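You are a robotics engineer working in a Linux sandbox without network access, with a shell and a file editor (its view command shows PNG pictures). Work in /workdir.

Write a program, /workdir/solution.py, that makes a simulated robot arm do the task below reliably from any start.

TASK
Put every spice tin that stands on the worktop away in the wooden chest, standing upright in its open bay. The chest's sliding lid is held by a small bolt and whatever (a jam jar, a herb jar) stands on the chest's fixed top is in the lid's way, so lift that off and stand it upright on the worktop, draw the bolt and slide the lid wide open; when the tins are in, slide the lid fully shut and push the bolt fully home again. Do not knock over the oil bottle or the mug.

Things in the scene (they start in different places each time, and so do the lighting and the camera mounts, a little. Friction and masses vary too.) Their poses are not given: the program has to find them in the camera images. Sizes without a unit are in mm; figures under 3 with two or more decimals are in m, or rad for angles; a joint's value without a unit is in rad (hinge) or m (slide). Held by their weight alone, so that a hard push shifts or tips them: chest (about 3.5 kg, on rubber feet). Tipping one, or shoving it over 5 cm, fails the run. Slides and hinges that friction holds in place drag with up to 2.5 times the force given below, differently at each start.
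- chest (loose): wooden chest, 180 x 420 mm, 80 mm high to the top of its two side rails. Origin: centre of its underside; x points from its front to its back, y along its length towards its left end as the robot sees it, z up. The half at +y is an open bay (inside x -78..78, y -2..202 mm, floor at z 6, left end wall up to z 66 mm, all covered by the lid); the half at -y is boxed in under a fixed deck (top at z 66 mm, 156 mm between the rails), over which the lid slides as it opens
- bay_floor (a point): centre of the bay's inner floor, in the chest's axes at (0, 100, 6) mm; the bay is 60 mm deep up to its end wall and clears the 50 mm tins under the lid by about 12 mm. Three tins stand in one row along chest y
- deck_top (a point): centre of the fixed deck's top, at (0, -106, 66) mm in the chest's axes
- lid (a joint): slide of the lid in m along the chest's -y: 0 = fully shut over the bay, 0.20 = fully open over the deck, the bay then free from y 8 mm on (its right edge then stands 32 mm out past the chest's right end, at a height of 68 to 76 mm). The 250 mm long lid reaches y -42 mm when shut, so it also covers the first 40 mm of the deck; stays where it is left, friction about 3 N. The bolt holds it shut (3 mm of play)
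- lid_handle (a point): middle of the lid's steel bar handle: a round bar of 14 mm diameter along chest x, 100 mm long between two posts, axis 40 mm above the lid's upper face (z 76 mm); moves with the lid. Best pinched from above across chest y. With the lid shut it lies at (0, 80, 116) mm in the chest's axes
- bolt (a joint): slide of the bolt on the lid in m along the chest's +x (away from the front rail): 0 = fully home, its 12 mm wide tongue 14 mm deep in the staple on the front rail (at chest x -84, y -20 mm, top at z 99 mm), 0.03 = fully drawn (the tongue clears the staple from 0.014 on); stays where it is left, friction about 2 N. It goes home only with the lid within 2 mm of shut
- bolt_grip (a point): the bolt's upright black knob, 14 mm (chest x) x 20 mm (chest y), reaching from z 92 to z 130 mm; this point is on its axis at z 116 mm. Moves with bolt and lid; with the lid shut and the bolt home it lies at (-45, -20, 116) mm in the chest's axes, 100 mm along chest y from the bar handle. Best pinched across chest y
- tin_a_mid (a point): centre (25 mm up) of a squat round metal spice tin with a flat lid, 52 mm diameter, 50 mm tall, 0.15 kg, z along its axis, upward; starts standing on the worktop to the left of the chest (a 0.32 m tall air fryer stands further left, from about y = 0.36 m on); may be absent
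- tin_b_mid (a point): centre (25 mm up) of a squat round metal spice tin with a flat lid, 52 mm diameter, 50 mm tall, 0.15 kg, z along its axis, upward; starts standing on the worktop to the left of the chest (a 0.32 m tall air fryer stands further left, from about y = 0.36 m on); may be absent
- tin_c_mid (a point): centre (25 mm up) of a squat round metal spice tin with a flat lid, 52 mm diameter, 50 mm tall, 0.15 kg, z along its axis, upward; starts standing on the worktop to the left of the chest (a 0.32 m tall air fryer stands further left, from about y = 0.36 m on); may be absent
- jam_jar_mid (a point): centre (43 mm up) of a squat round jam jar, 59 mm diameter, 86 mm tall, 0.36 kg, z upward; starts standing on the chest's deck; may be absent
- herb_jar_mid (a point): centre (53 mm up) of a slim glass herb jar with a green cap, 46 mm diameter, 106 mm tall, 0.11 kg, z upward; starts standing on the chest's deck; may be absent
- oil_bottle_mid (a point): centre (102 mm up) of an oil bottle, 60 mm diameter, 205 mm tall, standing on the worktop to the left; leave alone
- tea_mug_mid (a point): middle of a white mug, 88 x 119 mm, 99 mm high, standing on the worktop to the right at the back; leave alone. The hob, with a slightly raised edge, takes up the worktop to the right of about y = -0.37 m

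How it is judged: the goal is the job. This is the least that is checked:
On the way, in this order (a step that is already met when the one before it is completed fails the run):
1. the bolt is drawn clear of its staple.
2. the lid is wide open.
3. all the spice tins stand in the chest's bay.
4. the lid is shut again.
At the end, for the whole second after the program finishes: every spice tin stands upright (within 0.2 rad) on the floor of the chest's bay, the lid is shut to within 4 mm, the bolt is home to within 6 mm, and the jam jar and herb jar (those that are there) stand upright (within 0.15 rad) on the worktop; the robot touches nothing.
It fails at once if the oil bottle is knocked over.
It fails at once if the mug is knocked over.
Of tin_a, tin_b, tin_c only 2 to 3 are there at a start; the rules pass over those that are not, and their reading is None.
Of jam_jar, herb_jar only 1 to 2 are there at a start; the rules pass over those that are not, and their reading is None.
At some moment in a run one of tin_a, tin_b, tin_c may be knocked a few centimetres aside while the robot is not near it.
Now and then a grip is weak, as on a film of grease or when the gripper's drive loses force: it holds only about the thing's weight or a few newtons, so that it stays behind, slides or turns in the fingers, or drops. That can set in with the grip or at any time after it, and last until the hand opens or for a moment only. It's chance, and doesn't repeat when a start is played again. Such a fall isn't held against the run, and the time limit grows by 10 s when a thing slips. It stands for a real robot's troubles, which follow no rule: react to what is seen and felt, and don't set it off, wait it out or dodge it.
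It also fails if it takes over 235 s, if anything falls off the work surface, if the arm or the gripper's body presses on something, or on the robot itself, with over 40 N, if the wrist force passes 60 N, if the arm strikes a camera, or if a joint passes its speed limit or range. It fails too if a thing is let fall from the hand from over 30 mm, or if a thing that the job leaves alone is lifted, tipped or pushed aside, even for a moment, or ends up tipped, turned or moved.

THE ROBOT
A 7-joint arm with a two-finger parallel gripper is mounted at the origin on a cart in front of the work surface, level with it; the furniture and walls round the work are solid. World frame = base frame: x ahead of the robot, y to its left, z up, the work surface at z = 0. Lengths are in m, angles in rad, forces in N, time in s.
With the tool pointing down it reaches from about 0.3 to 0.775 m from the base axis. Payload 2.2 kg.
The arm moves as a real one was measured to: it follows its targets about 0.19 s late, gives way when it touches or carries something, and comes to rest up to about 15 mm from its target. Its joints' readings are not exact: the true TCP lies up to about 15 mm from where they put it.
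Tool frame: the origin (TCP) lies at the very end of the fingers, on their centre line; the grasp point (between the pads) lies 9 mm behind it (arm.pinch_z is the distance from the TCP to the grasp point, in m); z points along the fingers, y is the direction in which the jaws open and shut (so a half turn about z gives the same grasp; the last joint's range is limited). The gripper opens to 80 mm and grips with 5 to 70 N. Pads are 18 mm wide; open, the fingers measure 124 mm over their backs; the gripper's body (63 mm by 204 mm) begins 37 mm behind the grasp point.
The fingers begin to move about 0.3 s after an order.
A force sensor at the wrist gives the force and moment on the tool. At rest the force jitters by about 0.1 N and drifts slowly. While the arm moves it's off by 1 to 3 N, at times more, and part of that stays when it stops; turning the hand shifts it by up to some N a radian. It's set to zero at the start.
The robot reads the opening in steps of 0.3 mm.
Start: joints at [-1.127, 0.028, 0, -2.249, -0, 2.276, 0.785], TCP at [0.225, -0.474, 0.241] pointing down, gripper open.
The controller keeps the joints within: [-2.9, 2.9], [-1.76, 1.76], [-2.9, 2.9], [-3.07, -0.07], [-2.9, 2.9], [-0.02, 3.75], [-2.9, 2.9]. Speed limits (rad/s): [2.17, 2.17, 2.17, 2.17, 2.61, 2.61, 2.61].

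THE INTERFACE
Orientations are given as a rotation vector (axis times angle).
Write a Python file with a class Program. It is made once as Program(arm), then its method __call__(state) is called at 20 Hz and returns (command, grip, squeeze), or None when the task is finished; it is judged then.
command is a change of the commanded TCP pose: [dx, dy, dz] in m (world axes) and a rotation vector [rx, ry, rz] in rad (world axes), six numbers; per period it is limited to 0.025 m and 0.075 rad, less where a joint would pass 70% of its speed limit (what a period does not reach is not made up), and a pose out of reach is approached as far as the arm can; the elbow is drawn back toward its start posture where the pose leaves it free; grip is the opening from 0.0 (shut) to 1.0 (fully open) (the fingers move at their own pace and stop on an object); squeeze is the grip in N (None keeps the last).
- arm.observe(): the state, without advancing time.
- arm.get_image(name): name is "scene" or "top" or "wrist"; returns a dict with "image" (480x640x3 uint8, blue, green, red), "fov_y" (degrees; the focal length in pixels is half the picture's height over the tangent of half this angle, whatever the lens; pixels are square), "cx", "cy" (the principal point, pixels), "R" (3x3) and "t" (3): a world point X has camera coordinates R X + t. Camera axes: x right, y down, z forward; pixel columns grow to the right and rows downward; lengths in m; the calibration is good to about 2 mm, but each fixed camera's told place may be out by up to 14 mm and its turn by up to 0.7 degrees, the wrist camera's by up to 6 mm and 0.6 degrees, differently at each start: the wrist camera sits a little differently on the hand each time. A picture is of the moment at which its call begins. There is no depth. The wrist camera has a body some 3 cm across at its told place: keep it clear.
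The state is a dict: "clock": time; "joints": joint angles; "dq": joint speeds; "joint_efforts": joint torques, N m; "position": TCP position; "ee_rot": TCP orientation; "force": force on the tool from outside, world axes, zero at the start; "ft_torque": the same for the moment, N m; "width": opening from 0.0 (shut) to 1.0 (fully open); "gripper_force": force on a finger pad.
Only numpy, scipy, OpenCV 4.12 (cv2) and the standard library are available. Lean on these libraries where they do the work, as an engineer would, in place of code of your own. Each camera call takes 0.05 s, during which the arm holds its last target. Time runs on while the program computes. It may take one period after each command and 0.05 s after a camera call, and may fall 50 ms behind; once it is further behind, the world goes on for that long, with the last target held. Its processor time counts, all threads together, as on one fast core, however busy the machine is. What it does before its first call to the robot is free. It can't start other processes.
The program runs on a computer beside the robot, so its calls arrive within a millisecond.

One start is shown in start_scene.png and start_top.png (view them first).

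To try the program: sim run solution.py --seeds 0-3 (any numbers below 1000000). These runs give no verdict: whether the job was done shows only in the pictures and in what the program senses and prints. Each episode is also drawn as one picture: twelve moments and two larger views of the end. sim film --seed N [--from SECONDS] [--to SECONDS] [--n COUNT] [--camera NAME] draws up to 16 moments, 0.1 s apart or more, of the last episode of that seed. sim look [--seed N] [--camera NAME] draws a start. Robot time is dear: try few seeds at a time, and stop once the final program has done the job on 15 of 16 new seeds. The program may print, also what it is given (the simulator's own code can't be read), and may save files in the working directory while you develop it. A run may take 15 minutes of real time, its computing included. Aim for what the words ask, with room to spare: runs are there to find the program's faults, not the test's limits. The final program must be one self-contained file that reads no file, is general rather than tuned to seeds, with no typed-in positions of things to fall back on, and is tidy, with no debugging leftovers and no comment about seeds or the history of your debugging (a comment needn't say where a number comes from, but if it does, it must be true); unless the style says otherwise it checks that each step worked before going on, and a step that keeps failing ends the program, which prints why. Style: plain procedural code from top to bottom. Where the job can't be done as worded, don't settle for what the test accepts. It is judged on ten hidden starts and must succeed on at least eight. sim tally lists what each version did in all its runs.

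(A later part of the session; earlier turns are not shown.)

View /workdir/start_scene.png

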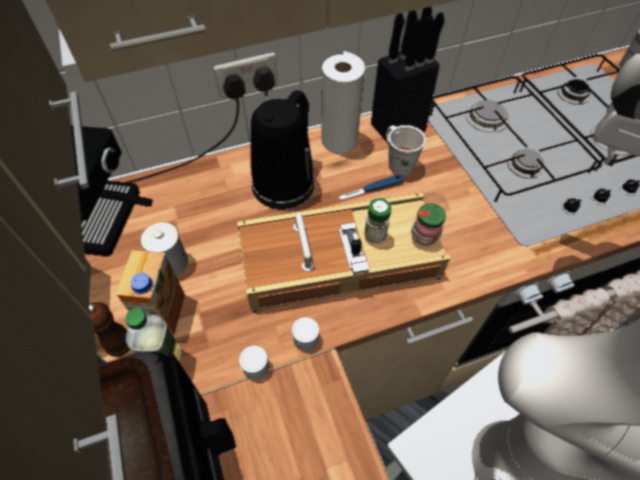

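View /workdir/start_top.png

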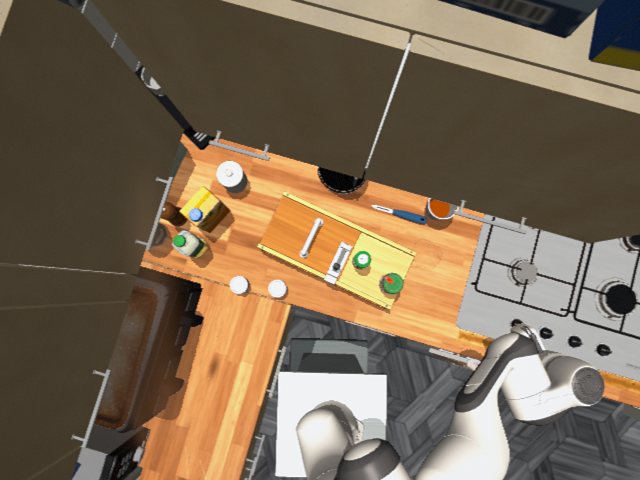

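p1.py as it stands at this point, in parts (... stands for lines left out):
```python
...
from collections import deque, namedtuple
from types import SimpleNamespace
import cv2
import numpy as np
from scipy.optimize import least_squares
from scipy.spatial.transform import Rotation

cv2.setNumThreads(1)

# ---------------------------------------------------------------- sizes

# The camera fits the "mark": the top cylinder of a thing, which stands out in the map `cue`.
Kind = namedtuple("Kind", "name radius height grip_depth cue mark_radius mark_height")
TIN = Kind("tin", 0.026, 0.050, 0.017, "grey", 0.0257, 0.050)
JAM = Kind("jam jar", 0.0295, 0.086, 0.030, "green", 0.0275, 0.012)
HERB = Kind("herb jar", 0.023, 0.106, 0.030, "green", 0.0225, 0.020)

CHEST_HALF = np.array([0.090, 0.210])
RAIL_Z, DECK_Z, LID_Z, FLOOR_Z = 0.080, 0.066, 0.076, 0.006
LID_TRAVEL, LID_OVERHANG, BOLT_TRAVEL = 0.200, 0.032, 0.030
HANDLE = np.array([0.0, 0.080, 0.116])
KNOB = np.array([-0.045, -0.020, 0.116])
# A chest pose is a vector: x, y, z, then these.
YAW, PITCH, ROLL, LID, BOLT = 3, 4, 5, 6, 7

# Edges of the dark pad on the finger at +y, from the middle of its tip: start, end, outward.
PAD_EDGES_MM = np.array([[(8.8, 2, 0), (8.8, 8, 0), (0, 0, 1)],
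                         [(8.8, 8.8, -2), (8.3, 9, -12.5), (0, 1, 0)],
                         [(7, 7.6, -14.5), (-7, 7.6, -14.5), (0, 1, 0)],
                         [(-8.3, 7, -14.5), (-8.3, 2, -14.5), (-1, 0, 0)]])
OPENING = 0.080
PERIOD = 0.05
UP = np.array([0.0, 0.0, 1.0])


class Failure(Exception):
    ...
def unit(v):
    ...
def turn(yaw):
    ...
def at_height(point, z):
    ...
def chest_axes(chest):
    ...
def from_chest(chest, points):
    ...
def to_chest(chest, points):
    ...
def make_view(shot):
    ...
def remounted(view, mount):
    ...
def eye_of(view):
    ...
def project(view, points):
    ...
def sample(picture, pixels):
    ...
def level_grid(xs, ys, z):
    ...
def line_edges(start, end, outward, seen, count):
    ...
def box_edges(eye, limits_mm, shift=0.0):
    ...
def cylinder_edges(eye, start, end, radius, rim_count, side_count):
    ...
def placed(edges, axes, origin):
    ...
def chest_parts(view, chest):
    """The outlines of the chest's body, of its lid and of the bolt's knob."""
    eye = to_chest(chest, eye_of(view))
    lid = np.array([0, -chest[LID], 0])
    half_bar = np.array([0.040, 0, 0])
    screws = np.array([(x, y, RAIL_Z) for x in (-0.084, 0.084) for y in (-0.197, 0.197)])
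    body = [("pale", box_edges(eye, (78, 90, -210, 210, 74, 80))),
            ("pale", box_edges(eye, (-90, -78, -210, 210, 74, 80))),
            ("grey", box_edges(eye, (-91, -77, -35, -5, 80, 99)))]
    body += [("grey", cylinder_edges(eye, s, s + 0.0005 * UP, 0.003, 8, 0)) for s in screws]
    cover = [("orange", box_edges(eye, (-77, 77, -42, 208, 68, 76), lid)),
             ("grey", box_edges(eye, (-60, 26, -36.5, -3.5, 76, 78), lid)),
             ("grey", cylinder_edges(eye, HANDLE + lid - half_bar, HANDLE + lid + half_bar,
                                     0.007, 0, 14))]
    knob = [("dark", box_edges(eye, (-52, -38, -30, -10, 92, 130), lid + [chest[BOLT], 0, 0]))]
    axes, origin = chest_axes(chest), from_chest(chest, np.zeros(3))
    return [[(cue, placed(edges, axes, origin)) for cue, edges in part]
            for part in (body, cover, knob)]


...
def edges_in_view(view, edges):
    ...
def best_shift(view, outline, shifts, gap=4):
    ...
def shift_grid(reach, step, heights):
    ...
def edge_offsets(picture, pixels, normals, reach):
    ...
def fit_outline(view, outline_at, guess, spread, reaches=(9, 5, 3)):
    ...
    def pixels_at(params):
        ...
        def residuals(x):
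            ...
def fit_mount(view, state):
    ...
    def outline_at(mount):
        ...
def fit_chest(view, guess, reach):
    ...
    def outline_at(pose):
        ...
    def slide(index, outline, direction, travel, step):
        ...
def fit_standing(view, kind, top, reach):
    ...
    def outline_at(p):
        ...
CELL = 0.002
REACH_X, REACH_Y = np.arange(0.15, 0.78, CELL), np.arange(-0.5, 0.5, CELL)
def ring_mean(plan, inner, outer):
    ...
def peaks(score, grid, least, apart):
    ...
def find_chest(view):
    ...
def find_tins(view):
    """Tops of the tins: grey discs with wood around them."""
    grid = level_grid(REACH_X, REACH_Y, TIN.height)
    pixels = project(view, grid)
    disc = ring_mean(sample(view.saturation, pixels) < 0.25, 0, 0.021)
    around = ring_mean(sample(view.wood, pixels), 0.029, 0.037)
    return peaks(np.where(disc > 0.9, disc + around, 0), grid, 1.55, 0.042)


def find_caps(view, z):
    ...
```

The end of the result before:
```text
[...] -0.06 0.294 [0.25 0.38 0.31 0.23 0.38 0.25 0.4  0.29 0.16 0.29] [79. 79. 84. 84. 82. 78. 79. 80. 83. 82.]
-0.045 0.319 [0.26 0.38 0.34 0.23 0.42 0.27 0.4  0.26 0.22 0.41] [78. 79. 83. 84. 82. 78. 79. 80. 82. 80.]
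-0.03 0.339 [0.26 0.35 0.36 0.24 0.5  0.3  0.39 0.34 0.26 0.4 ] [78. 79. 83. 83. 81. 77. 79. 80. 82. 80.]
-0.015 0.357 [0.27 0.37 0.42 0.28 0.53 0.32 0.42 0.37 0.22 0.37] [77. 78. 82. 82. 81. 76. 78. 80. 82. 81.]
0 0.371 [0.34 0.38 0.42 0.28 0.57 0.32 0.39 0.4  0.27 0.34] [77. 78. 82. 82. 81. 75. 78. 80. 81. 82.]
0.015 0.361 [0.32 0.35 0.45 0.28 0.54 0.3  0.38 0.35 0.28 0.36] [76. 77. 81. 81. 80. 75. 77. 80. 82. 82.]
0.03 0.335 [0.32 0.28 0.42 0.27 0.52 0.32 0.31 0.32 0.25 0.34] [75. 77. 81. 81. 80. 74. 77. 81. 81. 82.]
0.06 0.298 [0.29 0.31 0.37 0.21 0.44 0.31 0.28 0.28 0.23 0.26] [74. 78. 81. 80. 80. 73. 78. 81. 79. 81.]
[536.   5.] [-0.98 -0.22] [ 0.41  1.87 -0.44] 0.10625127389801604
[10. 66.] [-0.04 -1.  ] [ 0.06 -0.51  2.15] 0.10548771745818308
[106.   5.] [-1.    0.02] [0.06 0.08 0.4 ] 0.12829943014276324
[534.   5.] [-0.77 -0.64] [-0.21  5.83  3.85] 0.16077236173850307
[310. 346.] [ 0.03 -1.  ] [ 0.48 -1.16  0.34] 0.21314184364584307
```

```bash
cd /workdir; cat > p2.py <<'E'


# ---------------------------------------------------------------- moving the arm

LAG_PERIODS = 4
GAIN_P, GAIN_I = 0.5, 3.5
TRIM_LIMIT = np.array([0.025] * 3 + [0.06] * 3)
TRAVEL_SPEED, TURN_SPEED = 0.24, 0.75
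BUMP_FORCE = 20.0


class Upset(Exception):
    """Something went wrong that another try may put right."""


def pointing_down(yaw):
    return Rotation.from_euler("xz", [np.pi, yaw])


def make_rig(arm):
    """All that the steps share: the last state, the wanted pose and what is known of the scene."""
    state = arm.observe()
    pose = state["position"].copy(), Rotation.from_rotvec(state["ee_rot"])
    return SimpleNamespace(arm=arm, state=state, position=pose[0], rotation=pose[1], sent=pose,
                           trail=deque([pose], LAG_PERIODS), trim=np.zeros(6), error=np.zeros(6),
                           opening=OPENING, squeeze=40.0, load=None)


def tick(rig, servo=True):
    """One period towards the wanted pose.  The servo trims away the joints' friction and sag."""
    if servo:
        position, rotation = rig.trail[0]
        rig.error = np.r_[position - rig.state["position"],
                          (rotation * Rotation.from_rotvec(-rig.state["ee_rot"])).as_rotvec()]
        rig.trim = np.clip(rig.trim + GAIN_I * PERIOD * rig.error, -TRIM_LIMIT, TRIM_LIMIT)
    rig.trail.append((rig.position, rig.rotation))
    lead = rig.trim + GAIN_P * rig.error
    target = rig.position + lead[:3], Rotation.from_rotvec(lead[3:]) * rig.rotation
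    shift, spin = target[0] - rig.sent[0], (target[1] * rig.sent[1].inv()).as_rotvec()
    shift /= max(1, np.linalg.norm(shift) / 0.024)
    spin /= max(1, np.linalg.norm(spin) / 0.072)
    rig.sent = rig.sent[0] + shift, Rotation.from_rotvec(spin) * rig.sent[1]
    yield np.r_[shift, spin], rig.opening / OPENING, rig.squeeze
    if rig.load and gap(rig) < 1.4 * rig.load.radius:
        raise Upset(f"the {rig.load.name} slipped out of the fingers")


def gap(rig):
    return rig.state["width"] * OPENING


def pause(rig, seconds):
    for _ in range(round(seconds / PERIOD)):
        yield from tick(rig, servo=False)


def halt(rig):
    """Make the place where the hand is the wanted one."""
    rig.position = rig.state["position"].copy()
    rig.trim[:3], rig.error[:3] = 0, 0
    rig.trail.extend([(rig.position, rig.rotation)] * LAG_PERIODS)


def move(rig, position, rotation=None, speed=TRAVEL_SPEED, within=None, bump=BUMP_FORCE):
    """A smooth straight move; with `within`, wait until the hand is that near its goal."""
    start, attitude, force = rig.position, rig.rotation, rig.state["force"]
    spin = np.zeros(3) if rotation is None else (rotation * attitude.inv()).as_rotvec()
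    length = np.linalg.norm(position - start)
    seconds = max(length / speed, 2 * np.sqrt(length), np.linalg.norm(spin) / TURN_SPEED, PERIOD)
    count = int(np.ceil(seconds / PERIOD))
    for k in range(1, count + (30 if within else 1)):
        share = (1 - np.cos(np.pi * min(k / count, 1))) / 2
        rig.position = start + share * (position - start)
        rig.rotation = Rotation.from_rotvec(share * spin) * attitude
        yield from tick(rig)
        if min(np.linalg.norm(rig.state["force"] - f) for f in (force, 0)) > bump:
            halt(rig)
            raise Upset("the hand bumped into something")
        if within and k > count + 2 and np.linalg.norm(position - rig.state["position"]) < within:
            break


def rise(rig, z):
    if rig.position[2] < z - 0.003:
        yield from move(rig, at_height(rig.position, z))


def set_fingers(rig, opening):
    """Order an opening and wait until the fingers have reached it or have stopped on something."""
    rig.opening = opening
    gaps = []
    while len(gaps) < 40 and abs(gap(rig) - opening) > 0.001:
        yield from tick(rig, servo=False)
        gaps.append(gap(rig))
        if len(gaps) > 11 and abs(gaps[-1] - gaps[-4]) < 0.0004:
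            break


def lower_to_touch(rig, lowest, speed, touch):
    """Go down until the upward force has grown by `touch`; tells whether it did."""
    forces = deque([rig.state["force"][2]], 20)
    while rig.position[2] > lowest:
        rig.position = rig.position - speed * PERIOD * UP
        yield from tick(rig)
        forces.append(rig.state["force"][2])
        if forces[-1] - min(forces) > touch:
            halt(rig)
            return True
    return False
E
cat > p9.py <<'E'


class Program:
    def __init__(self, arm):
        self.rig = make_rig(arm)
        self.steps = do_job(self.rig)

    def __call__(self, state):
        self.rig.state = state
        try:
            return next(self.steps, None)
        except (Failure, Upset) as reason:
            print(f"Giving up at {state['clock']:.0f} s: {reason}")
            return None
E
cat > devtail.py <<'E'


import pickle as _pk
np.set_printoptions(precision=1,suppress=True,linewidth=200)
_P=Program
class _Arm:
    def __init__(s,a):s.a=a;s.pics=[];s.pinch_z=a.pinch_z;s.st=None
    def observe(s):return s.a.observe()
    def get_image(s,n):
        c=s.a.get_image(n);s.pics.append((n,s.st,c));return c
class Program:
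    def __init__(s,arm):s.arm=_Arm(arm);s.p=_P(s.arm);s.log=[]
    def __call__(s,st):
        s.arm.st=st
        try:r=s.p(st)
        except Exception:
            import traceback;print(traceback.format_exc());r=None
        g=s.p.steps;w=[]
        while g is not None and hasattr(g,'gi_code'):w.append(g.gi_code.co_name);g=g.gi_yieldfrom
        rig=s.p.rig;s.log.append((st,rig.position.copy(),rig.sent[0].copy(),rig.opening,'/'.join(w[1:-1])))
        if st['clock']>232:r=None
        if r is None:
            k=int(abs([c for n,_,c in s.arm.pics if n=='top'][0]['t'][0])*1e7)
            _pk.dump((s.log,s.arm.pics),open('data/run_%d.pkl'%k,'wb'));print('log',k)
        return r
E
cat > touch.py <<'E'

def do_job(rig):
    m,q=fit_mount(make_view(rig.arm.get_image('wrist')),rig.state)
    ch=find_chest(make_view(rig.arm.get_image('top')))
    yield from move(rig,from_chest(ch,[-.03,.02,.23]),pointing_down(ch[YAW]),within=.002)
    yield from pause(rig,.2)
    ch,q=fit_chest(remounted(make_view(rig.arm.get_image('wrist')),m),ch,.036);print(ch*1e3,q)
    rig.opening=0.0
    for p,y in(((-.02,.15),0),((0,.15),-1.4)):
        ch[4:6]=0
        yield from move(rig,from_chest(ch,[*p,.17]),pointing_down(ch[YAW]+y),within=.002)
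        yield from pause(rig,.2)
        ch,q=fit_chest(remounted(make_view(rig.arm.get_image('wrist')),m),ch,.012);print(ch*1e3,q)
    yield from move(rig,from_chest(ch,[*p,.095]),within=.0015)
    yield from lower_to_touch(rig,.05,.015,2.)
    print('touch',to_chest(ch,rig.state['position'])*1e3)
    yield from pause(rig,.5)
    yield from lower_to_touch(rig,.05,.02,10.)
    print('touch',to_chest(ch,rig.state['position'])*1e3)
    yield from pause(rig,.7)
    yield from rise(rig,.12)
E
cat p1.py p2.py touch.py p9.py devtail.py > dev.py; sim run dev.py --seeds 2
cat > showlog.py <<'E'
import pickle,sys,numpy as np
np.set_printoptions(precision=1,suppress=True,linewidth=200,floatmode='fixed')
log,pics=pickle.load(open(f'data/run_{sys.argv[1]}.pkl','rb'))
a,b,n=map(float,sys.argv[2:5])
for st,p,c,o,w in log[::int(n)]:
    if a<=st['clock']<=b:print('%.2f'%st['clock'],st['position']*1e3,'ref',(p-st['position'])*1e3,'cmd',(c-st['position'])*1e3,'F',st['force'],'%.1f %.0f'%(st['width']*80,st['gripper_force']),'/'.join(w.split('/')[-2:]))
E
python3 showlog.py 702689 0 99 3
```

```text
seed 2: ran (14.45 s, 0.2 s of it while the program computed)
  peaks (forces smoothed over 0.04 s; joint_speed as a share of its limit): {'wrist_N': 26.99, 'joint_speed': 0.44}
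  printed:
    [ 507.9  -43.8   80.1 -205.2  -12.   -21.4   -0.7   -2.8] 0.7041420118343196
    [ 511.4  -41.3   81.6 -202.2   -6.8  -17.6    0.1    1. ] 0.6338582677165354
    [ 512.   -41.5   80.2 -202.3  -14.5   -5.8   -1.4    5. ] 0.8391608391608392
    touch [ -3.8 148.4  81. ]
    touch [ -3.6 148.6  80.8]
    log 702689
seed 2 drawn, picture: /workdir/pics/film_11_2.png
1 run
0.00 [ 225.6 -474.5  242.0] ref [ 0.3  0.5 -0.0] cmd [ 0.3  0.5 -0.0] F [0.0 0.0 0.0] 80.0 0 move
0.38 [ 225.6 -474.5  242.0] ref [ 4.9  8.7 -0.2] cmd [ 4.9  8.7 -0.2] F [-0.3 -0.1  0.1] 80.0 0 move
0.53 [ 227.7 -473.3  241.8] ref [12.7 25.2 -0.5] cmd [13.3 28.1 -0.4] F [-0.3 -0.6  0.5] 80.0 0 move
0.68 [ 236.4 -463.9  239.1] ref [18.9 42.2  1.5] cmd [19.4 51.6  3.4] F [-0.2 -0.8  0.4] 80.0 0 move
0.83 [ 251.7 -440.0  236.8] ref [22.7 52.3  3.0] cmd [21.6 66.3  7.8] F [-0.3 -1.5 -0.0] 80.0 0 move
0.98 [ 271.1 -405.4  238.3] ref [25.9 58.0  0.5] cmd [22.4 74.1  5.6] F [-0.4 -0.4  1.0] 80.0 0 move
1.13 [ 291.7 -363.8  240.6] ref [30.6 61.2 -3.0] cmd [25.9 77.5  0.2] F [ 0.1 -1.0  1.0] 80.0 0 move
1.28 [ 313.4 -317.6  240.4] ref [35.5 62.4 -4.0] cmd [31.9 77.5 -2.5] F [-0.1 -1.4  0.1] 80.0 0 move
1.43 [ 337.6 -269.5  238.2] ref [38.3 62.4 -3.0] cmd [36.7 76.2 -1.8] F [ 0.3 -0.4 -1.2] 80.0 0 move
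1.58 [ 364.3 -221.1  236.3] ref [38.0 60.8 -2.3] cmd [37.8 73.4 -1.3] F [-0.1  1.0 -0.1] 80.0 0 move
1.73 [ 390.0 -173.4  235.4] ref [36.7 56.6 -2.6] cmd [38.7 68.0 -2.2] F [ 0.5 -0.1 -0.6] 80.0 0 move
1.88 [ 410.7 -128.1  235.6] ref [37.5 49.7 -3.7] cmd [45.2 59.5 -4.9] F [0.1 0.4 0.7] 80.0 0 move
2.03 [433.0 -87.8 236.7] ref [33.0 41.0 -5.6] cmd [ 45.5  49.3 -10.0] F [-0.2  1.0  0.0] 80.0 0 move
2.18 [456.6 -53.3 235.8] ref [22.7 30.1 -5.3] cmd [ 36.0  36.6 -12.1] F [0.7 2.0 0.2] 80.0 0 move
2.33 [476.2 -27.8 231.5] ref [11.2 19.1 -1.3] cmd [22.4 24.5 -7.5] F [ 0.6  0.9 -0.1] 80.0 0 move
2.48 [489.5 -10.2 226.5] ref [0.7 6.4 3.5] cmd [ 8.5 10.7  0.9] F [ 0.3  0.5 -0.3] 80.0 0 move
2.63 [496.1   0.5 224.8] ref [-5.9 -4.3  5.2] cmd [-2.0 -3.2  6.0] F [ 0.6  0.5 -0.1] 80.0 0 move
2.78 [497.4   1.3 225.7] ref [-7.2 -5.0  4.3] cmd [-7.4 -6.9  6.9] F [ 0.3  0.6 -0.1] 80.0 0 move
2.93 [496.4  -3.1 225.9] ref [-6.2 -0.7  4.1] cmd [-9.4 -1.5  8.8] F [-0.1  0.3 -0.5] 80.0 0 move
3.08 [495.1  -5.4 227.6] ref [-4.8  1.6  2.4] cmd [-10.2   2.5   7.9] F [ 0.1 -0.3 -0.0] 80.0 0 move
3.23 [494.6  -3.5 230.4] ref [-4.4 -0.2 -0.4] cmd [-11.8   0.0   4.1] F [ 0.2 -0.4  0.1] 80.0 0 move
3.38 [493.5  -1.9 231.5] ref [-3.2 -1.9 -1.5] cmd [-12.0  -3.3   1.6] F [0.3 0.2 0.3] 80.0 0 move
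3.53 [491.1  -3.0 230.5] ref [-0.8 -0.8 -0.5] cmd [-9.6 -2.5  2.6] F [ 0.6  0.1 -0.0] 80.0 0 pause
3.68 [489.8  -4.7 229.5] ref [0.5 1.0 0.5] cmd [-8.3 -0.7  3.6] F [-0.1 -0.4  0.3] 80.0 0 pause
3.95 [489.6  -4.9 229.5] ref [ 3.3 11.7 -5.2] cmd [-3.9 11.9 -1.1] F [0.2 0.0 0.4] 80.0 0 move
4.10 [489.6  -0.6 229.5] ref [ 10.5  35.1 -20.2] cmd [  4.4  36.0 -17.7] F [ 0.3 -1.1  0.1] 80.0 0 move
4.25 [489.7  16.1 225.6] ref [ 19.3  52.7 -34.8] cmd [ 19.1  59.8 -40.6] F [ 0.1 -0.9  0.9] 73.9 0 move
4.40 [495.1  49.0 209.0] ref [ 21.1  47.5 -33.1] cmd [ 27.8  59.5 -46.2] F [-0.9 -0.3  0.3] 59.3 0 move
4.55 [504.3  88.5 184.3] ref [ 14.6  18.6 -14.2] cmd [ 26.4  28.3 -27.2] F [-0.1  1.5 -0.6] 44.5 0 move
4.70 [514.8 114.4 164.8] ref [ 4.1 -7.3  5.3] cmd [16.1 -5.0 -1.2] F [ 0.2  1.5 -0.3] 29.7 0 move
4.85 [523.7 115.8 158.7] ref [-4.8 -8.7 11.4] cmd [  1.8 -11.8  13.1] F [ 0.7  1.2 -1.1] 14.8 0 move
5.00 [528.3 106.7 162.4] ref [-9.4  0.4  7.7] cmd [-9.4  0.6 12.4] F [ 0.0 -0.3 -1.0] 1.8 0 move
5.15 [529.3 105.2 168.1] ref [-10.4   1.9   2.0] cmd [-16.4   4.1   5.8] F [ 0.2 -0.6  0.1] 0.5 0 move
5.30 [524.3 109.6 170.4] ref [-5.4 -2.5 -0.3] cmd [-12.8  -3.1   2.4] F [-0.1  0.7 -0.2] 0.5 0 move
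5.45 [519.0 110.4 169.8] ref [-0.1 -3.3  0.3] cmd [-5.7 -6.2  3.2] F [-0.3  0.5 -0.0] 0.5 0 move
5.60 [518.3 105.9 169.3] ref [0.6 1.2 0.8] cmd [-4.5 -1.5  4.0] F [0.1 0.6 0.1] 0.5 0 pause
5.75 [519.0 102.5 169.2] ref [-0.0  4.6  0.9] cmd [-5.5  6.2  4.5] F [ 0.2 -0.4  0.1] 0.5 0 move
5.95 [518.8 103.2 169.1] ref [0.7 3.9 1.1] cmd [-4.6  7.5  5.2] F [-0.2 -0.0 -0.0] 0.5 0 move
6.10 [518.0 107.4 169.5] ref [ 2.7 -0.4  0.7] cmd [-1.6  1.6  5.1] F [-0.0  0.6 -0.1] 0.5 0 move
6.25 [518.1 107.7 170.0] ref [ 4.5 -0.9  0.3] cmd [1.5 0.5 4.6] F [ 0.2 -0.2 -0.0] 0.5 0 move
6.40 [518.9 105.0 170.2] ref [5.9 1.7 0.3] cmd [4.9 4.8 4.7] F [-0.4 -0.2 -0.3] 0.5 0 move
6.55 [521.0 104.3 171.7] ref [ 6.4  2.3 -1.0] cmd [6.9 7.0 2.3] F [ 0.6 -0.1 -0.3] 0.5 0 move
6.70 [524.0 105.9 174.2] ref [ 6.3  0.5 -3.4] cmd [ 8.0  5.0 -2.7] F [ 0.4  0.2 -0.4] 0.5 0 move
6.85 [527.2 107.1 174.8] ref [ 5.8 -0.9 -3.7] cmd [ 8.5  2.9 -5.4] F [0.3 0.0 0.6] 0.5 0 move
7.00 [531.1 106.4 172.4] ref [ 4.5 -0.4 -1.2] cmd [ 7.4  3.3 -2.8] F [ 0.5 -0.2  0.1] 0.5 0 move
7.15 [534.8 105.4 169.9] ref [3.1 0.5 1.5] cmd [5.7 4.9 1.5] F [ 0.6 -0.1  0.4] 0.5 0 move
7.30 [537.9 105.6 169.9] ref [1.8 0.2 1.7] cmd [3.7 4.7 2.6] F [ 0.3 -0.3  0.2] 0.5 0 move
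7.45 [540.1 106.5 171.5] ref [ 0.8 -0.8  0.1] cmd [2.1 3.0 0.6] F [ 0.0 -0.4 -0.1] 0.5 0 move
7.60 [541.1 106.5 172.4] ref [ 0.5 -0.9 -0.7] cmd [ 1.7  2.3 -1.0] F [ 0.0 -0.2  0.4] 0.5 0 move
7.75 [541.5 105.8 172.0] ref [ 0.1 -0.2 -0.3] cmd [ 1.4  3.2 -0.6] F [-0.2 -0.3 -0.4] 0.5 0 move
7.90 [541.8 105.3 171.2] ref [-0.2  0.3  0.4] cmd [1.1 3.8 0.2] F [-0.5 -0.3 -0.3] 0.5 0 pause
8.05 [542.0 105.3 171.0] ref [-0.4  0.3 -0.7] cmd [ 0.6  3.9 -0.5] F [-0.1 -0.3  0.1] 0.5 0 move
8.25 [542.1 105.4 171.0] ref [ -0.4   0.2 -18.7] cmd [  0.3   4.0 -18.2] F [-0.2 -0.2  0.3] 0.5 0 move
8.40 [540.6 105.3 166.2] ref [  1.2   0.2 -43.2] cmd [  2.9   4.1 -47.4] F [ 0.4 -0.1  1.1] 0.5 0 move
8.55 [540.8 105.8 147.4] ref [  1.1  -0.2 -47.9] cmd [  3.6   3.5 -62.8] F [0.4 0.1 0.9] 0.5 0 move
8.70 [542.5 106.1 112.8] ref [ -0.5  -0.6 -18.5] cmd [  0.9   2.6 -35.5] F [ 0.4 -0.3 -0.3] 0.5 0 move
8.85 [539.9 105.6  81.2] ref [ 2.1 -0.1 13.1] cmd [5.4 3.2 9.4] F [-0.5 -0.2 -1.6] 0.5 0 move
9.00 [542.5 106.2  83.4] ref [-0.5 -0.7 10.9] cmd [ 1.8  2.1 12.4] F [-0.3 -0.2 -0.2] 0.5 0 move
9.15 [545.3 106.8  87.7] ref [-3.3 -1.2  6.6] cmd [-3.7  0.7 10.2] F [ 0.2 -0.9 -0.3] 0.5 0 move
9.30 [547.0 107.1  91.6] ref [-5.0 -1.6  2.7] cmd [-8.6 -0.6  6.4] F [ 0.1 -0.6 -0.1] 0.5 0 move
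9.45 [547.3 107.1  93.0] ref [-5.3 -1.6  1.3] cmd [-11.8  -1.5   5.1] F [-0.1 -0.1  0.0] 0.5 0 move
9.60 [545.0 106.7  92.3] ref [-3.0 -1.2  2.0] cmd [-10.5  -1.5   7.0] F [-0.0 -0.5 -0.2] 0.5 0 move
9.75 [543.0 106.3  92.3] ref [-1.0 -0.8  2.0] cmd [-8.3 -1.4  8.2] F [-0.0 -0.3  0.1] 0.5 0 move
9.90 [542.6 106.2  93.6] ref [-0.6 -0.7 -0.1] cmd [-8.0 -1.7  6.1] F [-0.1 -0.2 -0.1] 0.5 0 lower_to_touch
10.05 [542.5 106.2  94.7] ref [-0.5 -0.7 -3.4] cmd [-8.1 -2.0  2.1] F [ 0.0 -0.4  0.3] 0.5 0 lower_to_touch
10.20 [541.4 106.0  94.0] ref [ 0.5 -0.5 -4.9] cmd [-6.5 -2.0 -1.0] F [-0.1 -0.5  0.0] 0.5 0 lower_to_touch
10.35 [539.8 105.7  92.8] ref [ 2.2 -0.2 -6.0] cmd [-3.2 -1.7 -3.9] F [-0.2 -0.3 -0.2] 0.5 0 lower_to_touch
10.50 [538.7 105.3  91.9] ref [ 3.3  0.2 -7.3] cmd [-0.0 -1.1 -7.9] F [-0.2 -0.3  0.1] 0.5 0 lower_to_touch
10.65 [537.8 104.8  89.6] ref [ 4.2  0.7 -7.2] cmd [  3.4  -0.1 -10.2] F [ 0.3 -0.1 -0.1] 0.5 0 lower_to_touch
10.80 [536.7 104.4  85.4] ref [ 5.3  1.1 -5.3] cmd [ 7.6  1.1 -8.9] F [-0.2 -0.4  0.4] 0.5 0 lower_to_touch
10.95 [537.8 104.6  81.3] ref [ 4.2  1.0 -3.5] cmd [ 8.4  1.4 -6.7] F [ 0.0 -0.5  0.1] 0.5 0 lower_to_touch
11.10 [538.5 104.7  80.5] ref [-0.3 -0.1 -0.2] cmd [-0.3 -0.1 -0.2] F [-1.6 -0.6  2.0] 0.5 1 pause
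11.25 [538.5 104.7  80.5] ref [-0.3 -0.1 -0.2] cmd [-0.3 -0.1 -0.2] F [-1.6 -0.5  1.9] 0.5 1 pause
11.40 [538.5 104.7  80.5] ref [-0.3 -0.1 -0.2] cmd [-0.3 -0.1 -0.2] F [-1.4 -0.7  2.1] 0.5 1 pause
11.55 [538.5 104.7  80.5] ref [-0.3 -0.1 -2.2] cmd [-0.5 -0.1 -2.4] F [-1.5 -0.6  2.3] 0.5 1 lower_to_touch
11.70 [538.5 104.7  80.5] ref [-0.3 -0.1 -5.2] cmd [-0.7 -0.1 -6.2] F [-1.7 -0.7  2.6] 0.5 1 lower_to_touch
11.85 [538.5 104.7  80.3] ref [-0.3 -0.1 -8.0] cmd [ -0.8  -0.2 -11.9] F [-4.2 -0.7  8.4] 0.5 4 lower_to_touch
12.00 [538.4 104.7  80.1] ref [ -0.2  -0.1 -10.8] cmd [ -0.9  -0.2 -19.3] F [-5.4 -0.3 12.1] 0.5 6 lower_to_touch
12.15 [538.4 104.7  80.2] ref [-0.0 -0.0 -0.1] cmd [-0.0 -0.0 -0.1] F [-4.6 -0.2  9.6] 0.5 5 pause
12.30 [538.5 104.8  80.4] ref [-0.1 -0.1 -0.3] cmd [-0.1 -0.1 -0.3] F [-0.4  0.1  2.0] 0.5 1 pause
12.45 [538.5 104.8  80.4] ref [-0.1 -0.1 -0.3] cmd [-0.1 -0.1 -0.3] F [-0.3 -0.1  1.8] 0.5 1 pause
12.60 [538.5 104.8  80.4] ref [-0.1 -0.1 -0.3] cmd [-0.1 -0.1 -0.3] F [-0.4 -0.2  1.8] 0.5 1 pause
12.75 [538.5 104.8  80.4] ref [-0.1 -0.1  1.2] cmd [-0.2 -0.1  1.0] F [-0.3 -0.0  1.8] 0.5 1 rise/move
12.90 [538.5 104.8  80.4] ref [-0.1 -0.1 19.6] cmd [-0.3 -0.1 19.2] F [-0.3  0.0  1.5] 0.5 1 rise/move
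13.05 [539.9 105.0  83.5] ref [-1.5 -0.3 35.0] cmd [-2.7 -0.6 41.7] F [ 0.3  0.1 -0.9] 0.5 0 rise/move
```

```bash
cd /workdir; cat > ident.py <<'E'
import pickle,numpy as np
from scipy.optimize import least_squares
np.set_printoptions(precision=3,suppress=True,linewidth=200)
log,_=pickle.load(open('data/run_702689.pkl','rb'));log=[l for l in log if l[0]['clock']<8.8]
S=[(np.array([l[0]['clock'] for l in log]),np.array([l[0]['position'] for l in log]),np.array([l[2] for l in log]))]
log=pickle.load(open('data/ex_5117.pkl','rb'))[0]
S.append((np.array([l[0]['clock'] for l in log]),np.array([l[0]['position'] for l in log]),np.array([l[1] for l in log])))
def cyl(p):return np.c_[np.hypot(p[:,0],p[:,1]),.5*np.arctan2(p[:,1],p[:,0]),p[:,2]]
dt=.01
def stepf(x,v,u,w,z,f):
    v+=dt*(w*w*(u-x)-2*z*w*v);v=np.sign(v)*max(abs(v)-dt*w*w*f,0);return x+dt*v,v
def sim(P,t,x0,u):
    w,z,d,f=P;ts=np.arange(0,t[-1],dt);ts_send=np.r_[t[1:]-.05,t[-1]];uu=np.interp(ts-d,ts_send,u);x=x0;v=0;o=[]
    for a in uu:x,v=stepf(x,v,a,w,z,f/1e3);o.append(x)
    return np.interp(t,ts+dt,o)
Ps=[]
for ax in range(3):
    r=least_squares(lambda P:np.concatenate([sim(P,t,cyl(x)[0,ax],cyl(u)[:,ax])-cyl(x)[:,ax] for t,x,u in S])*1e3,[9,.5,.08,3],diff_step=1e-3);print(ax,r.x,r.fun.std());Ps.append(r.x)
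def trial(P,L,T,kp,ki,ka,lag,gate):
    w,z,d,f=P;x=v=0;refs=[0]*10;us=[0]*10;I=0;xs=[]
    for k in range(1,int(T*20)+50):
        s=min(k*.05/T,1);r=L*s**3*(10-15*s+6*s*s);a=L/T**2*60*s*(1-s)*(1-2*s);e=refs[-lag]-x;vel=abs(r-refs[-lag])/.05/lag
        I+=ki*.05*e/(1+(vel/gate)**2);refs.append(r);us.append(r+I+kp*e+ka*a)
        for j in range(5):x,v=stepf(x,v,np.interp(j*dt-d,np.arange(-9,1)*.05,us[-10:]),w,z,f/1e3)
        xs.append(x)
    xs=np.array(xs);bad=np.nonzero(abs(xs-L)>.0012)[0];return max(xs.max()-L,0)*1e3,(bad[-1]+1)*.05-T
res=[]
for kp in(0,.25,.5):
 for ki in(1.5,2.5,3.5):
  for ka in(0,.004,.008):
   for lag in(3,4):
    for gate in(.03,.1,10):
     o=np.array([trial(P,L,max(3.6*L**.5,.5),kp,ki,ka,lag,gate) for P in Ps for L in(.005,.02,.05,.1,.3)]);res.append((o[:,1].mean(),o[:,0].max(),kp,ki,ka,lag,gate))
for r in sorted(res,key=lambda r:r[0]+.05*r[1])[:14]:print(np.array(r))
E
python3 ident.py
```

```text
0 [9.155 0.851 0.111 2.905] 2.4957292829855917
1 [11.959  0.557  0.137  0.176] 1.734483385641005
2 [5.202 0.48  0.014 3.626] 2.5230108882765236
[0.275 6.458 0.5   1.5   0.    4.    0.03 ]
[0.412 5.972 0.25  1.5   0.004 4.    0.03 ]
[0.382 6.646 0.25  1.5   0.    4.    0.03 ]
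[0.465 5.924 0.5   1.5   0.004 4.    0.03 ]
[0.648 6.522 0.5   2.5   0.    4.    0.03 ]
[0.682 6.212 0.5   3.5   0.004 4.    0.03 ]
[0.765 5.458 0.25  1.5   0.008 4.    0.03 ]
[0.668 7.668 0.25  1.5   0.    3.    0.03 ]
[0.752 6.06  0.5   2.5   0.004 4.    0.03 ]
[0.712 6.861 0.5   1.5   0.004 3.    0.03 ]
[0.782 5.47  0.5   1.5   0.008 4.    0.03 ]
[0.708 7.138 0.5   2.5   0.004 3.    0.03 ]
[0.742 6.7   0.5   2.5   0.008 3.    0.03 ]
[0.802 5.667 0.5   2.5   0.008 4.    0.03 ]
```

```bash
cd /workdir; cat > ed.py <<'E'
def rep(f,*pairs):
    s=open(f).read()
    for a,b in zip(pairs[::2],pairs[1::2]):
        assert s.count(a)==1,(s.count(a),a)
        s=s.replace(a,b)
    open(f,'w').write(s)
E
python3 - <<'E'
from ed import rep
rep('p1.py','''[[(8.8, 2, 0), (8.8, 8, 0), (0, 0, 1)],
                         [(8.8, 8.8, -2), (8.3, 9, -12.5), (0, 1, 0)],
                         [(7, 7.6, -14.5), (-7, 7.6, -14.5), (0, 1, 0)],
                         [(-8.3, 7, -14.5), (-8.3, 2, -14.5), (-1, 0, 0)]]''','''[[(8.8, 2, -4.7), (8.8, 8, -4.7), (0, 0, 1)],
                         [(8.8, 8.8, -6.7), (8.3, 9, -17.2), (0, 1, 0)],
                         [(7, 7.6, -19.2), (-7, 7.6, -19.2), (0, 1, 0)],
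                         [(-8.3, 7, -19.2), (-8.3, 2, -19.2), (-1, 0, 0)]]''',
'''    knob = [("dark", box_edges(eye, (-52, -38, -30, -10, 92, 130), lid + [chest[BOLT], 0, 0]))]
''','''    block = box_edges(eye, (-51.5, -38.5, -29.5, -10.5, 92, 129.5), lid + [chest[BOLT], 0, 0])
    knob = [("dark", block[block[:, 2] > 0.1])]
''',
'''    disc = ring_mean(sample(view.saturation, pixels) < 0.25, 0, 0.021)
''','''    metal = (sample(view.saturation, pixels) < 0.25) & (sample(view.value, pixels) > 60)
    disc = ring_mean(metal, 0, 0.023)
''')
rep('p2.py','0.5, 3.5','0.4, 2.5',
'''        rig.trim = np.clip(rig.trim + GAIN_I * PERIOD * rig.error,''','''        speed = np.linalg.norm(rig.position - position) / (LAG_PERIODS * PERIOD)
        gain = GAIN_I / (1 + (speed / 0.05) ** 2)
        rig.trim = np.clip(rig.trim + gain * PERIOD * rig.error,''',
'2 * np.sqrt(length), np.linalg.norm(spin) / TURN_SPEED, PERIOD)','3.6 * np.sqrt(length), np.linalg.norm(spin) / TURN_SPEED, PERIOD)',
'''        share = (1 - np.cos(np.pi * min(k / count, 1))) / 2
''','''        phase = min(k / count, 1)
        share = phase ** 3 * (10 - 15 * phase + 6 * phase ** 2)
''','0.24, 0.75','0.22, 0.7')
E
cat > p3.py <<'E'


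def push_to_stop(rig, direction, distance, most_drag, rest, lean):
    """Drive what is held along its slide until the end stop is felt, yielding sideways.

    `rest` is the sensor's reading out of contact and `lean` a sideways force to keep up.
    """
    start, drags, speed, ordered = rig.state["position"], [0.0], 0.0, 0.0
    while ordered < distance + 0.025:
        speed = min(speed + 0.25 * PERIOD, 0.11, 0.016 + 1.8 * max(distance - 0.008 - ordered, 0))
        ordered += speed * PERIOD
        force = rig.state["force"] - rest + lean
        drag = -force @ direction
        sideways = force + drag * direction
        give = 0.002 * unit(sideways) * max(np.linalg.norm(sideways) - 2, 0)
        rig.position = rig.position + (speed * direction + give) * PERIOD
        left = distance - (rig.state["position"] - start) @ direction
        if 0.005 < left < distance - 0.002:
            drags.append(drag)
        usual = min(np.median(drags), most_drag) if len(drags) > 5 else most_drag
        if drag > (usual + 4 if left < 0.005 else most_drag + 9) or left < -0.006:
            break
        yield from tick(rig)
    halt(rig)


# ---------------------------------------------------------------- looking

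HOVER_Z = 0.175


def wrist_view(rig):
    yield from pause(rig, 0.1)
    return remounted(make_view(rig.arm.get_image("wrist")), rig.mount)


def top_view(rig):
    """The top camera's view, shifted so that it agrees with the wrist camera about the chest."""
    view = make_view(rig.arm.get_image("top"))
    view.t = view.t - view.R @ rig.top_error
    return view


def go_above(rig, point, yaw, z=HOVER_Z):
    yield from rise(rig, z - 0.02)
    yield from move(rig, at_height(point, z), pointing_down(yaw), within=0.006)


def look_at_chest(rig, reach=0.012):
    for widen in (1, 2, 3):
        view = yield from wrist_view(rig)
        chest, match = fit_chest(view, rig.chest, min(reach * widen, 0.048))
        print("  chest", round(rig.state["clock"],1), chest * 1e3, round(match, 2))#DBG
        if match > 0.35:
            chest[[PITCH, ROLL]] = 0
            rig.chest = chest
            return
    raise Failure("the wrist camera cannot make out the chest")


def look_at(rig, kind, top, reach):
    view = yield from wrist_view(rig)
    top, match = fit_standing(view, kind, top, reach)
    print("  ", kind.name, round(rig.state["clock"],1), top * 1e3, to_chest(rig.chest, top) * 1e3, round(match, 2))#DBG
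    if match < 0.55:
        raise Upset(f"no upright {kind.name} is to be seen where it should be")
    return top


# ---------------------------------------------------------------- finding room

FRYER_Y, HOB_Y = 0.36, -0.37
BAY_MIDDLE, BAY_HALF = np.array([0.0, 0.105]), np.array([0.078, 0.097])
SLOTS_Y = (0.167, 0.107, 0.047)
FINGER_THICKNESS, BODY_BEHIND_TCP = 0.022, 0.046
MOST_TWIST = 2.0


def box_distance(points, middle, half):
    """Level distance from a box, negative inside it."""
    beyond = abs(points[..., :2] - middle) - half
    return np.linalg.norm(np.maximum(beyond, 0), axis=-1) + np.minimum(beyond.max(axis=-1), 0)


def apart(points, point):
    return np.linalg.norm(points[..., :2] - point[:2], axis=-1)


def on_chest(rig, point):
    return box_distance(to_chest(rig.chest, point), 0, CHEST_HALF) < 0


def in_bay(rig, point):
    return box_distance(to_chest(rig.chest, point), BAY_MIDDLE, BAY_HALF) < -0.015


def least_yaw(point):
    """How far the last joint lets the hand turn to the right above this point."""
    return np.arctan2(point[1], point[0]) - MOST_TWIST


def across_chest(rig, point):
    """The yaw that has the jaws open from the chest's front to its back, as nearly as may be."""
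    return max(rig.chest[YAW] - np.pi / 2, least_yaw(point))


def hand_clearance(rig, top, yaw, other_tins):
    """The least room around the open hand at a tin."""
    reach = OPENING / 2 + FINGER_THICKNESS
    fingers = level_grid((-0.01, 0.01), (-reach, -OPENING / 2, OPENING / 2, reach), 0)
    body = level_grid((-0.032, 0.032), np.linspace(-0.102, 0.102, 15), 0)
    wrist_and_camera = level_grid((-0.05, 0.1), (-0.02, 0.03), 0)
    fingers, body, wrist_and_camera = (pointing_down(yaw).apply(part.reshape(-1, 3)) + top
                                       for part in (fingers, body, wrist_and_camera))
    room = [FRYER_Y - max(body[:, 1].max(), wrist_and_camera[:, 1].max())]
    room += [apart(fingers, tin).min() - TIN.radius for tin in other_tins]
    if in_bay(rig, top):
        room.append(-box_distance(to_chest(rig.chest, fingers), BAY_MIDDLE, BAY_HALF).max())
    else:
        room.append(box_distance(to_chest(rig.chest, fingers), 0, CHEST_HALF).min())
        # The hand's body passes just above the rails, so overlapping them is a last resort.
        room.append(max(box_distance(to_chest(rig.chest, body), 0, CHEST_HALF).min(), 0.004))
    return min(room)


def best_grasp(rig, candidates, tins):
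    """The tin and yaw with most room and, where room is ample, least turning on the way."""
    options = []
    for top in candidates:
        others = [tin for tin in tins if tin is not top]
        for twist in np.arange(0, np.pi, 0.08):
            yaw = least_yaw(top) + twist
            room = hand_clearance(rig, top, yaw, others)
            options.append((min(room, 0.025) - 0.002 * twist, room, top, yaw))
    return max(options, key=lambda option: option[0])[1:]


def free_spot(rig, view, taken):
    """A roomy place on the worktop near the deck, out of the lid's way."""
    grid = level_grid(REACH_X, REACH_Y, rig.chest[2] - RAIL_Z)
    local = to_chest(rig.chest, grid)
    free = cv2.medianBlur((sample(view.wood, project(view, grid)) > 0.5).astype(np.uint8), 3) > 0
    free &= box_distance(local, 0, CHEST_HALF + [0, LID_OVERHANG]) > 0
    for spot in taken:
        free &= box_distance(local, to_chest(rig.chest, spot)[:2], (0.060, 0.030)) > 0
    room = cv2.distanceTransform(free.astype(np.uint8), cv2.DIST_L2, 5) * CELL
    # The open fingers must miss the chest, and the wrist the mug and the wall cupboards behind.
    usable = ((box_distance(local, 0, CHEST_HALF + [0.07, 0.02]) > 0) & (local[..., 0] < 0.03)
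              & (local[..., 1] < 0) & (grid[..., 1] > HOB_Y) & (apart(grid, np.zeros(2)) > 0.36))
    best = np.unravel_index(np.where(usable, room - 0.1 * local[..., 0], -1).argmax(), room.shape)
    print("  spot", grid[best] * 1e3, local[best] * 1e3, room[best])#DBG
    if room[best] < JAM.radius + 0.005:
        raise Failure("there is no room for a jar on the worktop")
    return grid[best]


# ---------------------------------------------------------------- handling tins and jars

def let_go(rig, opening, z):
    rig.load = None
    yield from set_fingers(rig, opening)
    yield from move(rig, rig.position + 0.03 * UP)
    yield from rise(rig, z)


def pick_up(rig, kind, top, yaw, hover_z):
    """Grip an upright thing from above; gives the height of the TCP above its base."""
    rig.opening = OPENING
    yield from go_above(rig, top, yaw, hover_z)
    top = yield from look_at(rig, kind, top, 0.03)
    yield from move(rig, top + 0.02 * UP, within=0.003)
    top = yield from look_at(rig, kind, top, 0.008)
    yield from move(rig, top - kind.grip_depth * UP, speed=0.04, within=0.0015, bump=10)
    yield from set_fingers(rig, 0.0)
    print("   grip", round(rig.state["clock"],1), (rig.state["position"] - top) * 1e3, round(gap(rig) * 1e3,1), round(rig.state["gripper_force"]))#DBG
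    if abs(gap(rig) - 2 * kind.radius) > 0.008:
        raise Upset(f"the fingers missed the {kind.name}")
    rig.load = kind
    return rig.state["position"][2] - (top[2] - kind.height)


def carry_and_set_down(rig, spot, yaw, held_at):
    """Carry what is held low over the rails and lower it until it stands on the spot."""
    carry_z = rig.chest[2] + 0.018 + held_at
    yield from move(rig, at_height(rig.position, carry_z))
    yield from move(rig, at_height(spot, carry_z), pointing_down(yaw), speed=0.12, within=0.003)
    yield from move(rig, spot + (held_at + 0.010) * UP, speed=0.06, bump=10)
    if not (yield from lower_to_touch(rig, spot[2] + held_at - 0.025, 0.018, 4.0)):
        raise Upset(f"the {rig.load.name} met no surface")
    print("   down", round(rig.state["clock"],1), (rig.state["position"] - spot - held_at * UP) * 1e3, round(gap(rig) * 1e3,1))#DBG


def back_off(rig, upset):
    """After a mishap: put down whatever is still held, and withdraw upwards."""
    print(f"At {rig.state['clock']:.0f} s {upset}; trying again.")
    kind, rig.load = rig.load, None
    halt(rig)
    yield from pause(rig, 0.3)
    if kind and gap(rig) > 1.4 * kind.radius:
        yield from lower_to_touch(rig, 0.02, 0.025, 4.0)
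    yield from let_go(rig, min(gap(rig) + 0.014, OPENING), HOVER_Z)


def jars_on_deck(rig, view):
    jars = []
    for cap, labelled in find_caps(view, rig.chest[2] - RAIL_Z + DECK_Z + 0.096):
        kind = HERB if labelled else JAM
        if on_chest(rig, cap):
            jars.append((kind, at_height(cap, rig.chest[2] - RAIL_Z + DECK_Z + kind.height)))
    return sorted(jars, key=lambda jar: jar[0].height)


# ---------------------------------------------------------------- the steps of the job

JAR_HOVER_Z = 0.225
TRIES = 4


def get_bearings(rig):
    """Calibrate the wrist camera, find the chest, and tie the top camera to the arm."""
    rig.mount, match = fit_mount(make_view(rig.arm.get_image("wrist")), rig.state)
    if match < 0.6:
        raise Failure("the wrist camera cannot make out the finger pads")
    rig.top_error = np.zeros(3)
    view = top_view(rig)
    rough = rig.chest = find_chest(view)
    deck = from_chest(rough, (-0.015, -0.13, DECK_Z))
    yield from go_above(rig, deck, across_chest(rig, deck), JAR_HOVER_Z + 0.02)
    yield from look_at_chest(rig, 0.036)
    rig.top_error = rig.chest[:3] - rough[:3]
    view.t = view.t - view.R @ rig.top_error
    return view


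def clear_deck(rig, view):
    """Stand the jars on the worktop, the lower one first so that the hand clears it later."""
    jars, taken = jars_on_deck(rig, view), []
    if not jars:
        raise Failure("no jar is to be seen on the deck")
    for kind, top in jars:
        spot = free_spot(rig, view, taken)
        for _ in range(TRIES):
            try:
                held_at = yield from pick_up(rig, kind, top, across_chest(rig, top), JAR_HOVER_Z)
                yield from carry_and_set_down(rig, spot, across_chest(rig, spot), held_at)
                yield from let_go(rig, OPENING, HOVER_Z)
                taken.append((yield from look_at(rig, kind, spot + kind.height * UP, 0.02)))
                break
            except Upset as upset:
                yield from back_off(rig, upset)
        else:
            raise Failure(f"the {kind.name} could not be stood on the worktop")


def work_slide(rig, joint, goal, tolerance):
    """Move the lid or the bolt to one end of its travel and see that it is there."""
    name, grip, size, axis, most_drag = {LID: ("lid", HANDLE, 0.014, (0, -1, 0), 7.5),
                                         BOLT: ("bolt", KNOB, 0.020, (1, 0, 0), 5.0)}[joint]

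    def grip_point():
        slid = np.array([rig.chest[BOLT] if joint == BOLT else 0, -rig.chest[LID], 0])
        return from_chest(rig.chest, grip + slid) - rig.arm.pinch_z * UP

    rig.opening = size + 0.03
    yield from go_above(rig, grip_point(), rig.chest[YAW])
    yield from look_at_chest(rig)
    for _ in range(TRIES):
        try:
            axes = chest_axes(rig.chest)
            yield from move(rig, at_height(grip_point(), 0.145))
            yield from move(rig, grip_point(), speed=0.04, within=0.0015, bump=10)
            rest = rig.state["force"]
            yield from set_fingers(rig, 0.0)
            if abs(gap(rig) - size) > 0.005:
                raise Upset(f"the fingers missed the {name}")
            rig.position = rig.state["position"].copy()
            p0 = rig.position#DBG
            way = goal - rig.chest[joint]
            # The bolt finds its staple only while the lid is kept against its stop.
            lean = axes[:, 1] * (3.0 if joint == BOLT else 0.0)
            yield from push_to_stop(rig, np.sign(way) * axes @ axis, abs(way), most_drag, rest, lean)
            print("  ", name, round(way * 1e3,1), (rig.state["position"] - p0) @ axes * 1e3, (rig.state["force"] - rest) @ axes)#DBG
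            yield from set_fingers(rig, size + 0.03)
            yield from move(rig, at_height(rig.position, HOVER_Z), within=0.006)
            rig.chest[joint] = goal
        except Upset as upset:
            yield from back_off(rig, upset)
            yield from set_fingers(rig, size + 0.03)
        yield from look_at_chest(rig)
        if abs(rig.chest[joint] - goal) < tolerance:
            return
    raise Failure(f"the {name} stays {abs(rig.chest[joint] - goal) * 1000:.0f} mm short")


def survey_tins(rig):
    """Clear the top camera's line of sight, and find all the tins."""
    yield from rise(rig, HOVER_Z)
    if to_chest(rig.chest, rig.position)[1] > -0.1:
        yield from move(rig, at_height(from_chest(rig.chest, (-0.03, -0.13, 0)), HOVER_Z), within=0.02)
    tins = [tin for tin in find_tins(top_view(rig))
            if tin[1] < FRYER_Y and to_chest(rig.chest, tin)[0] < 0.09 and to_chest(rig.chest, tin)[1] > 0]
    print("  tins", round(rig.state["clock"],1), [to_chest(rig.chest, t)[:2] * 1e3 for t in tins])#DBG
    return tins


def look_into_bay(rig):
    middle = from_chest(rig.chest, (*BAY_MIDDLE, 0))
    rig.opening = OPENING
    yield from go_above(rig, middle, across_chest(rig, middle))
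    yield from look_at_chest(rig)


def stow_tins(rig):
    for attempt in range(len(SLOTS_Y) + TRIES):
        tins = yield from survey_tins(rig)
        loose = [tin for tin in tins if not in_bay(rig, tin)]
        if not loose:
            return
        if attempt == 0:
            yield from look_into_bay(rig)
        slots = [from_chest(rig.chest, (0, y, FLOOR_Z)) for y in SLOTS_Y]
        spot = [s for s in slots if all(apart(tin, s) > 0.045 for tin in tins)][0]
        room, top, yaw = best_grasp(rig, loose, tins)
        print("  grasp", round(room * 1e3), top * 1e3, round(yaw, 2))#DBG
        try:
            held_at = yield from pick_up(rig, TIN, top, yaw, 0.14)
            yield from carry_and_set_down(rig, spot, across_chest(rig, spot), held_at)
            yield from let_go(rig, 2 * TIN.radius + 0.014, HOVER_Z)
            yield from look_at_chest(rig)
            yield from look_at(rig, TIN, spot + TIN.height * UP, 0.015)
        except Upset as upset:
            yield from back_off(rig, upset)
    raise Failure("the tins could not all be put in the bay")


def do_job(rig):
    view = yield from get_bearings(rig)
    yield from clear_deck(rig, view)
    yield from work_slide(rig, BOLT, BOLT_TRAVEL, 0.008)
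    yield from work_slide(rig, LID, LID_TRAVEL, 0.005)
    yield from stow_tins(rig)
    yield from work_slide(rig, LID, 0.0, 0.002)
    yield from work_slide(rig, BOLT, 0.0, 0.003)
    print(f"The tins are in the chest, which is shut and bolted ({rig.state['clock']:.0f} s).")
E
sed -i 's/0.026, 0.050, 0.017/0.026, 0.050, 0.016/' p1.py
cat > mk.sh <<'E'
cat p1.py p2.py p3.py p9.py devtail.py > dev.py
cat p1.py p2.py p3.py p9.py | grep -v '#DBG' > solution.py
E
sh mk.sh; time sim run dev.py --seeds 1
```

```text
seed 1: ran (26.49 s, 0.24 s of it while the program computed)
  peaks (forces smoothed over 0.04 s; joint_speed as a share of its limit): {'wrist_N': 6.18, 'joint_speed': 0.44}
  printed:
      chest 2.9 [ 505.4   -6.    82.1 -204.5   -6.   -15.7   -0.9   -0.4] 0.67
      spot [ 326.  -292.     2.1] [-117.6 -316.5    0. ] 0.08072559
       jam jar 4.0 [460.5 -77.7 153.5] [-29.5 -79.3 151.4] 0.86
       jam jar 5.6 [460.1 -76.5 154.7] [-30.  -78.2 152.6] 0.88
       grip 7.8 [ -0.6  -0.1 -30.5] 56.1 39
       down 13.5 [-0.2  0.1  0.5] 55.8
       jam jar 16.0 [ 325.8 -292.6   84.5] [-117.7 -317.2   82.4] 0.88
      spot [ 464.  -326.     2.1] [  24.4 -321.8    0. ] 0.081088394
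       herb jar 18.5 [ 462.  -134.   182.1] [ -16.5 -134.2  180. ] 0.0
    At 18 s no upright herb jar is to be seen where it should be; trying again.
       herb jar 20.4 [ 460.  -134.   182.1] [ -18.5 -134.6  180. ] 0.0
    At 20 s no upright herb jar is to be seen where it should be; trying again.
       herb jar 22.3 [ 468.  -136.   182.1] [ -10.2 -134.9  180. ] 0.0
    At 22 s no upright herb jar is to be seen where it should be; trying again.
       herb jar 24.2 [ 460.  -134.   182.1] [ -18.5 -134.6  180. ] 0.0
    At 24 s no upright herb jar is to be seen where it should be; trying again.
    Giving up at 25 s: the herb jar could not be stood on the worktop
    log 664438
seed 1 drawn, picture: /workdir/pics/film_12_1.png
1 run

real	0m30.279s
user	0m0.036s
sys	0m0.000s
```

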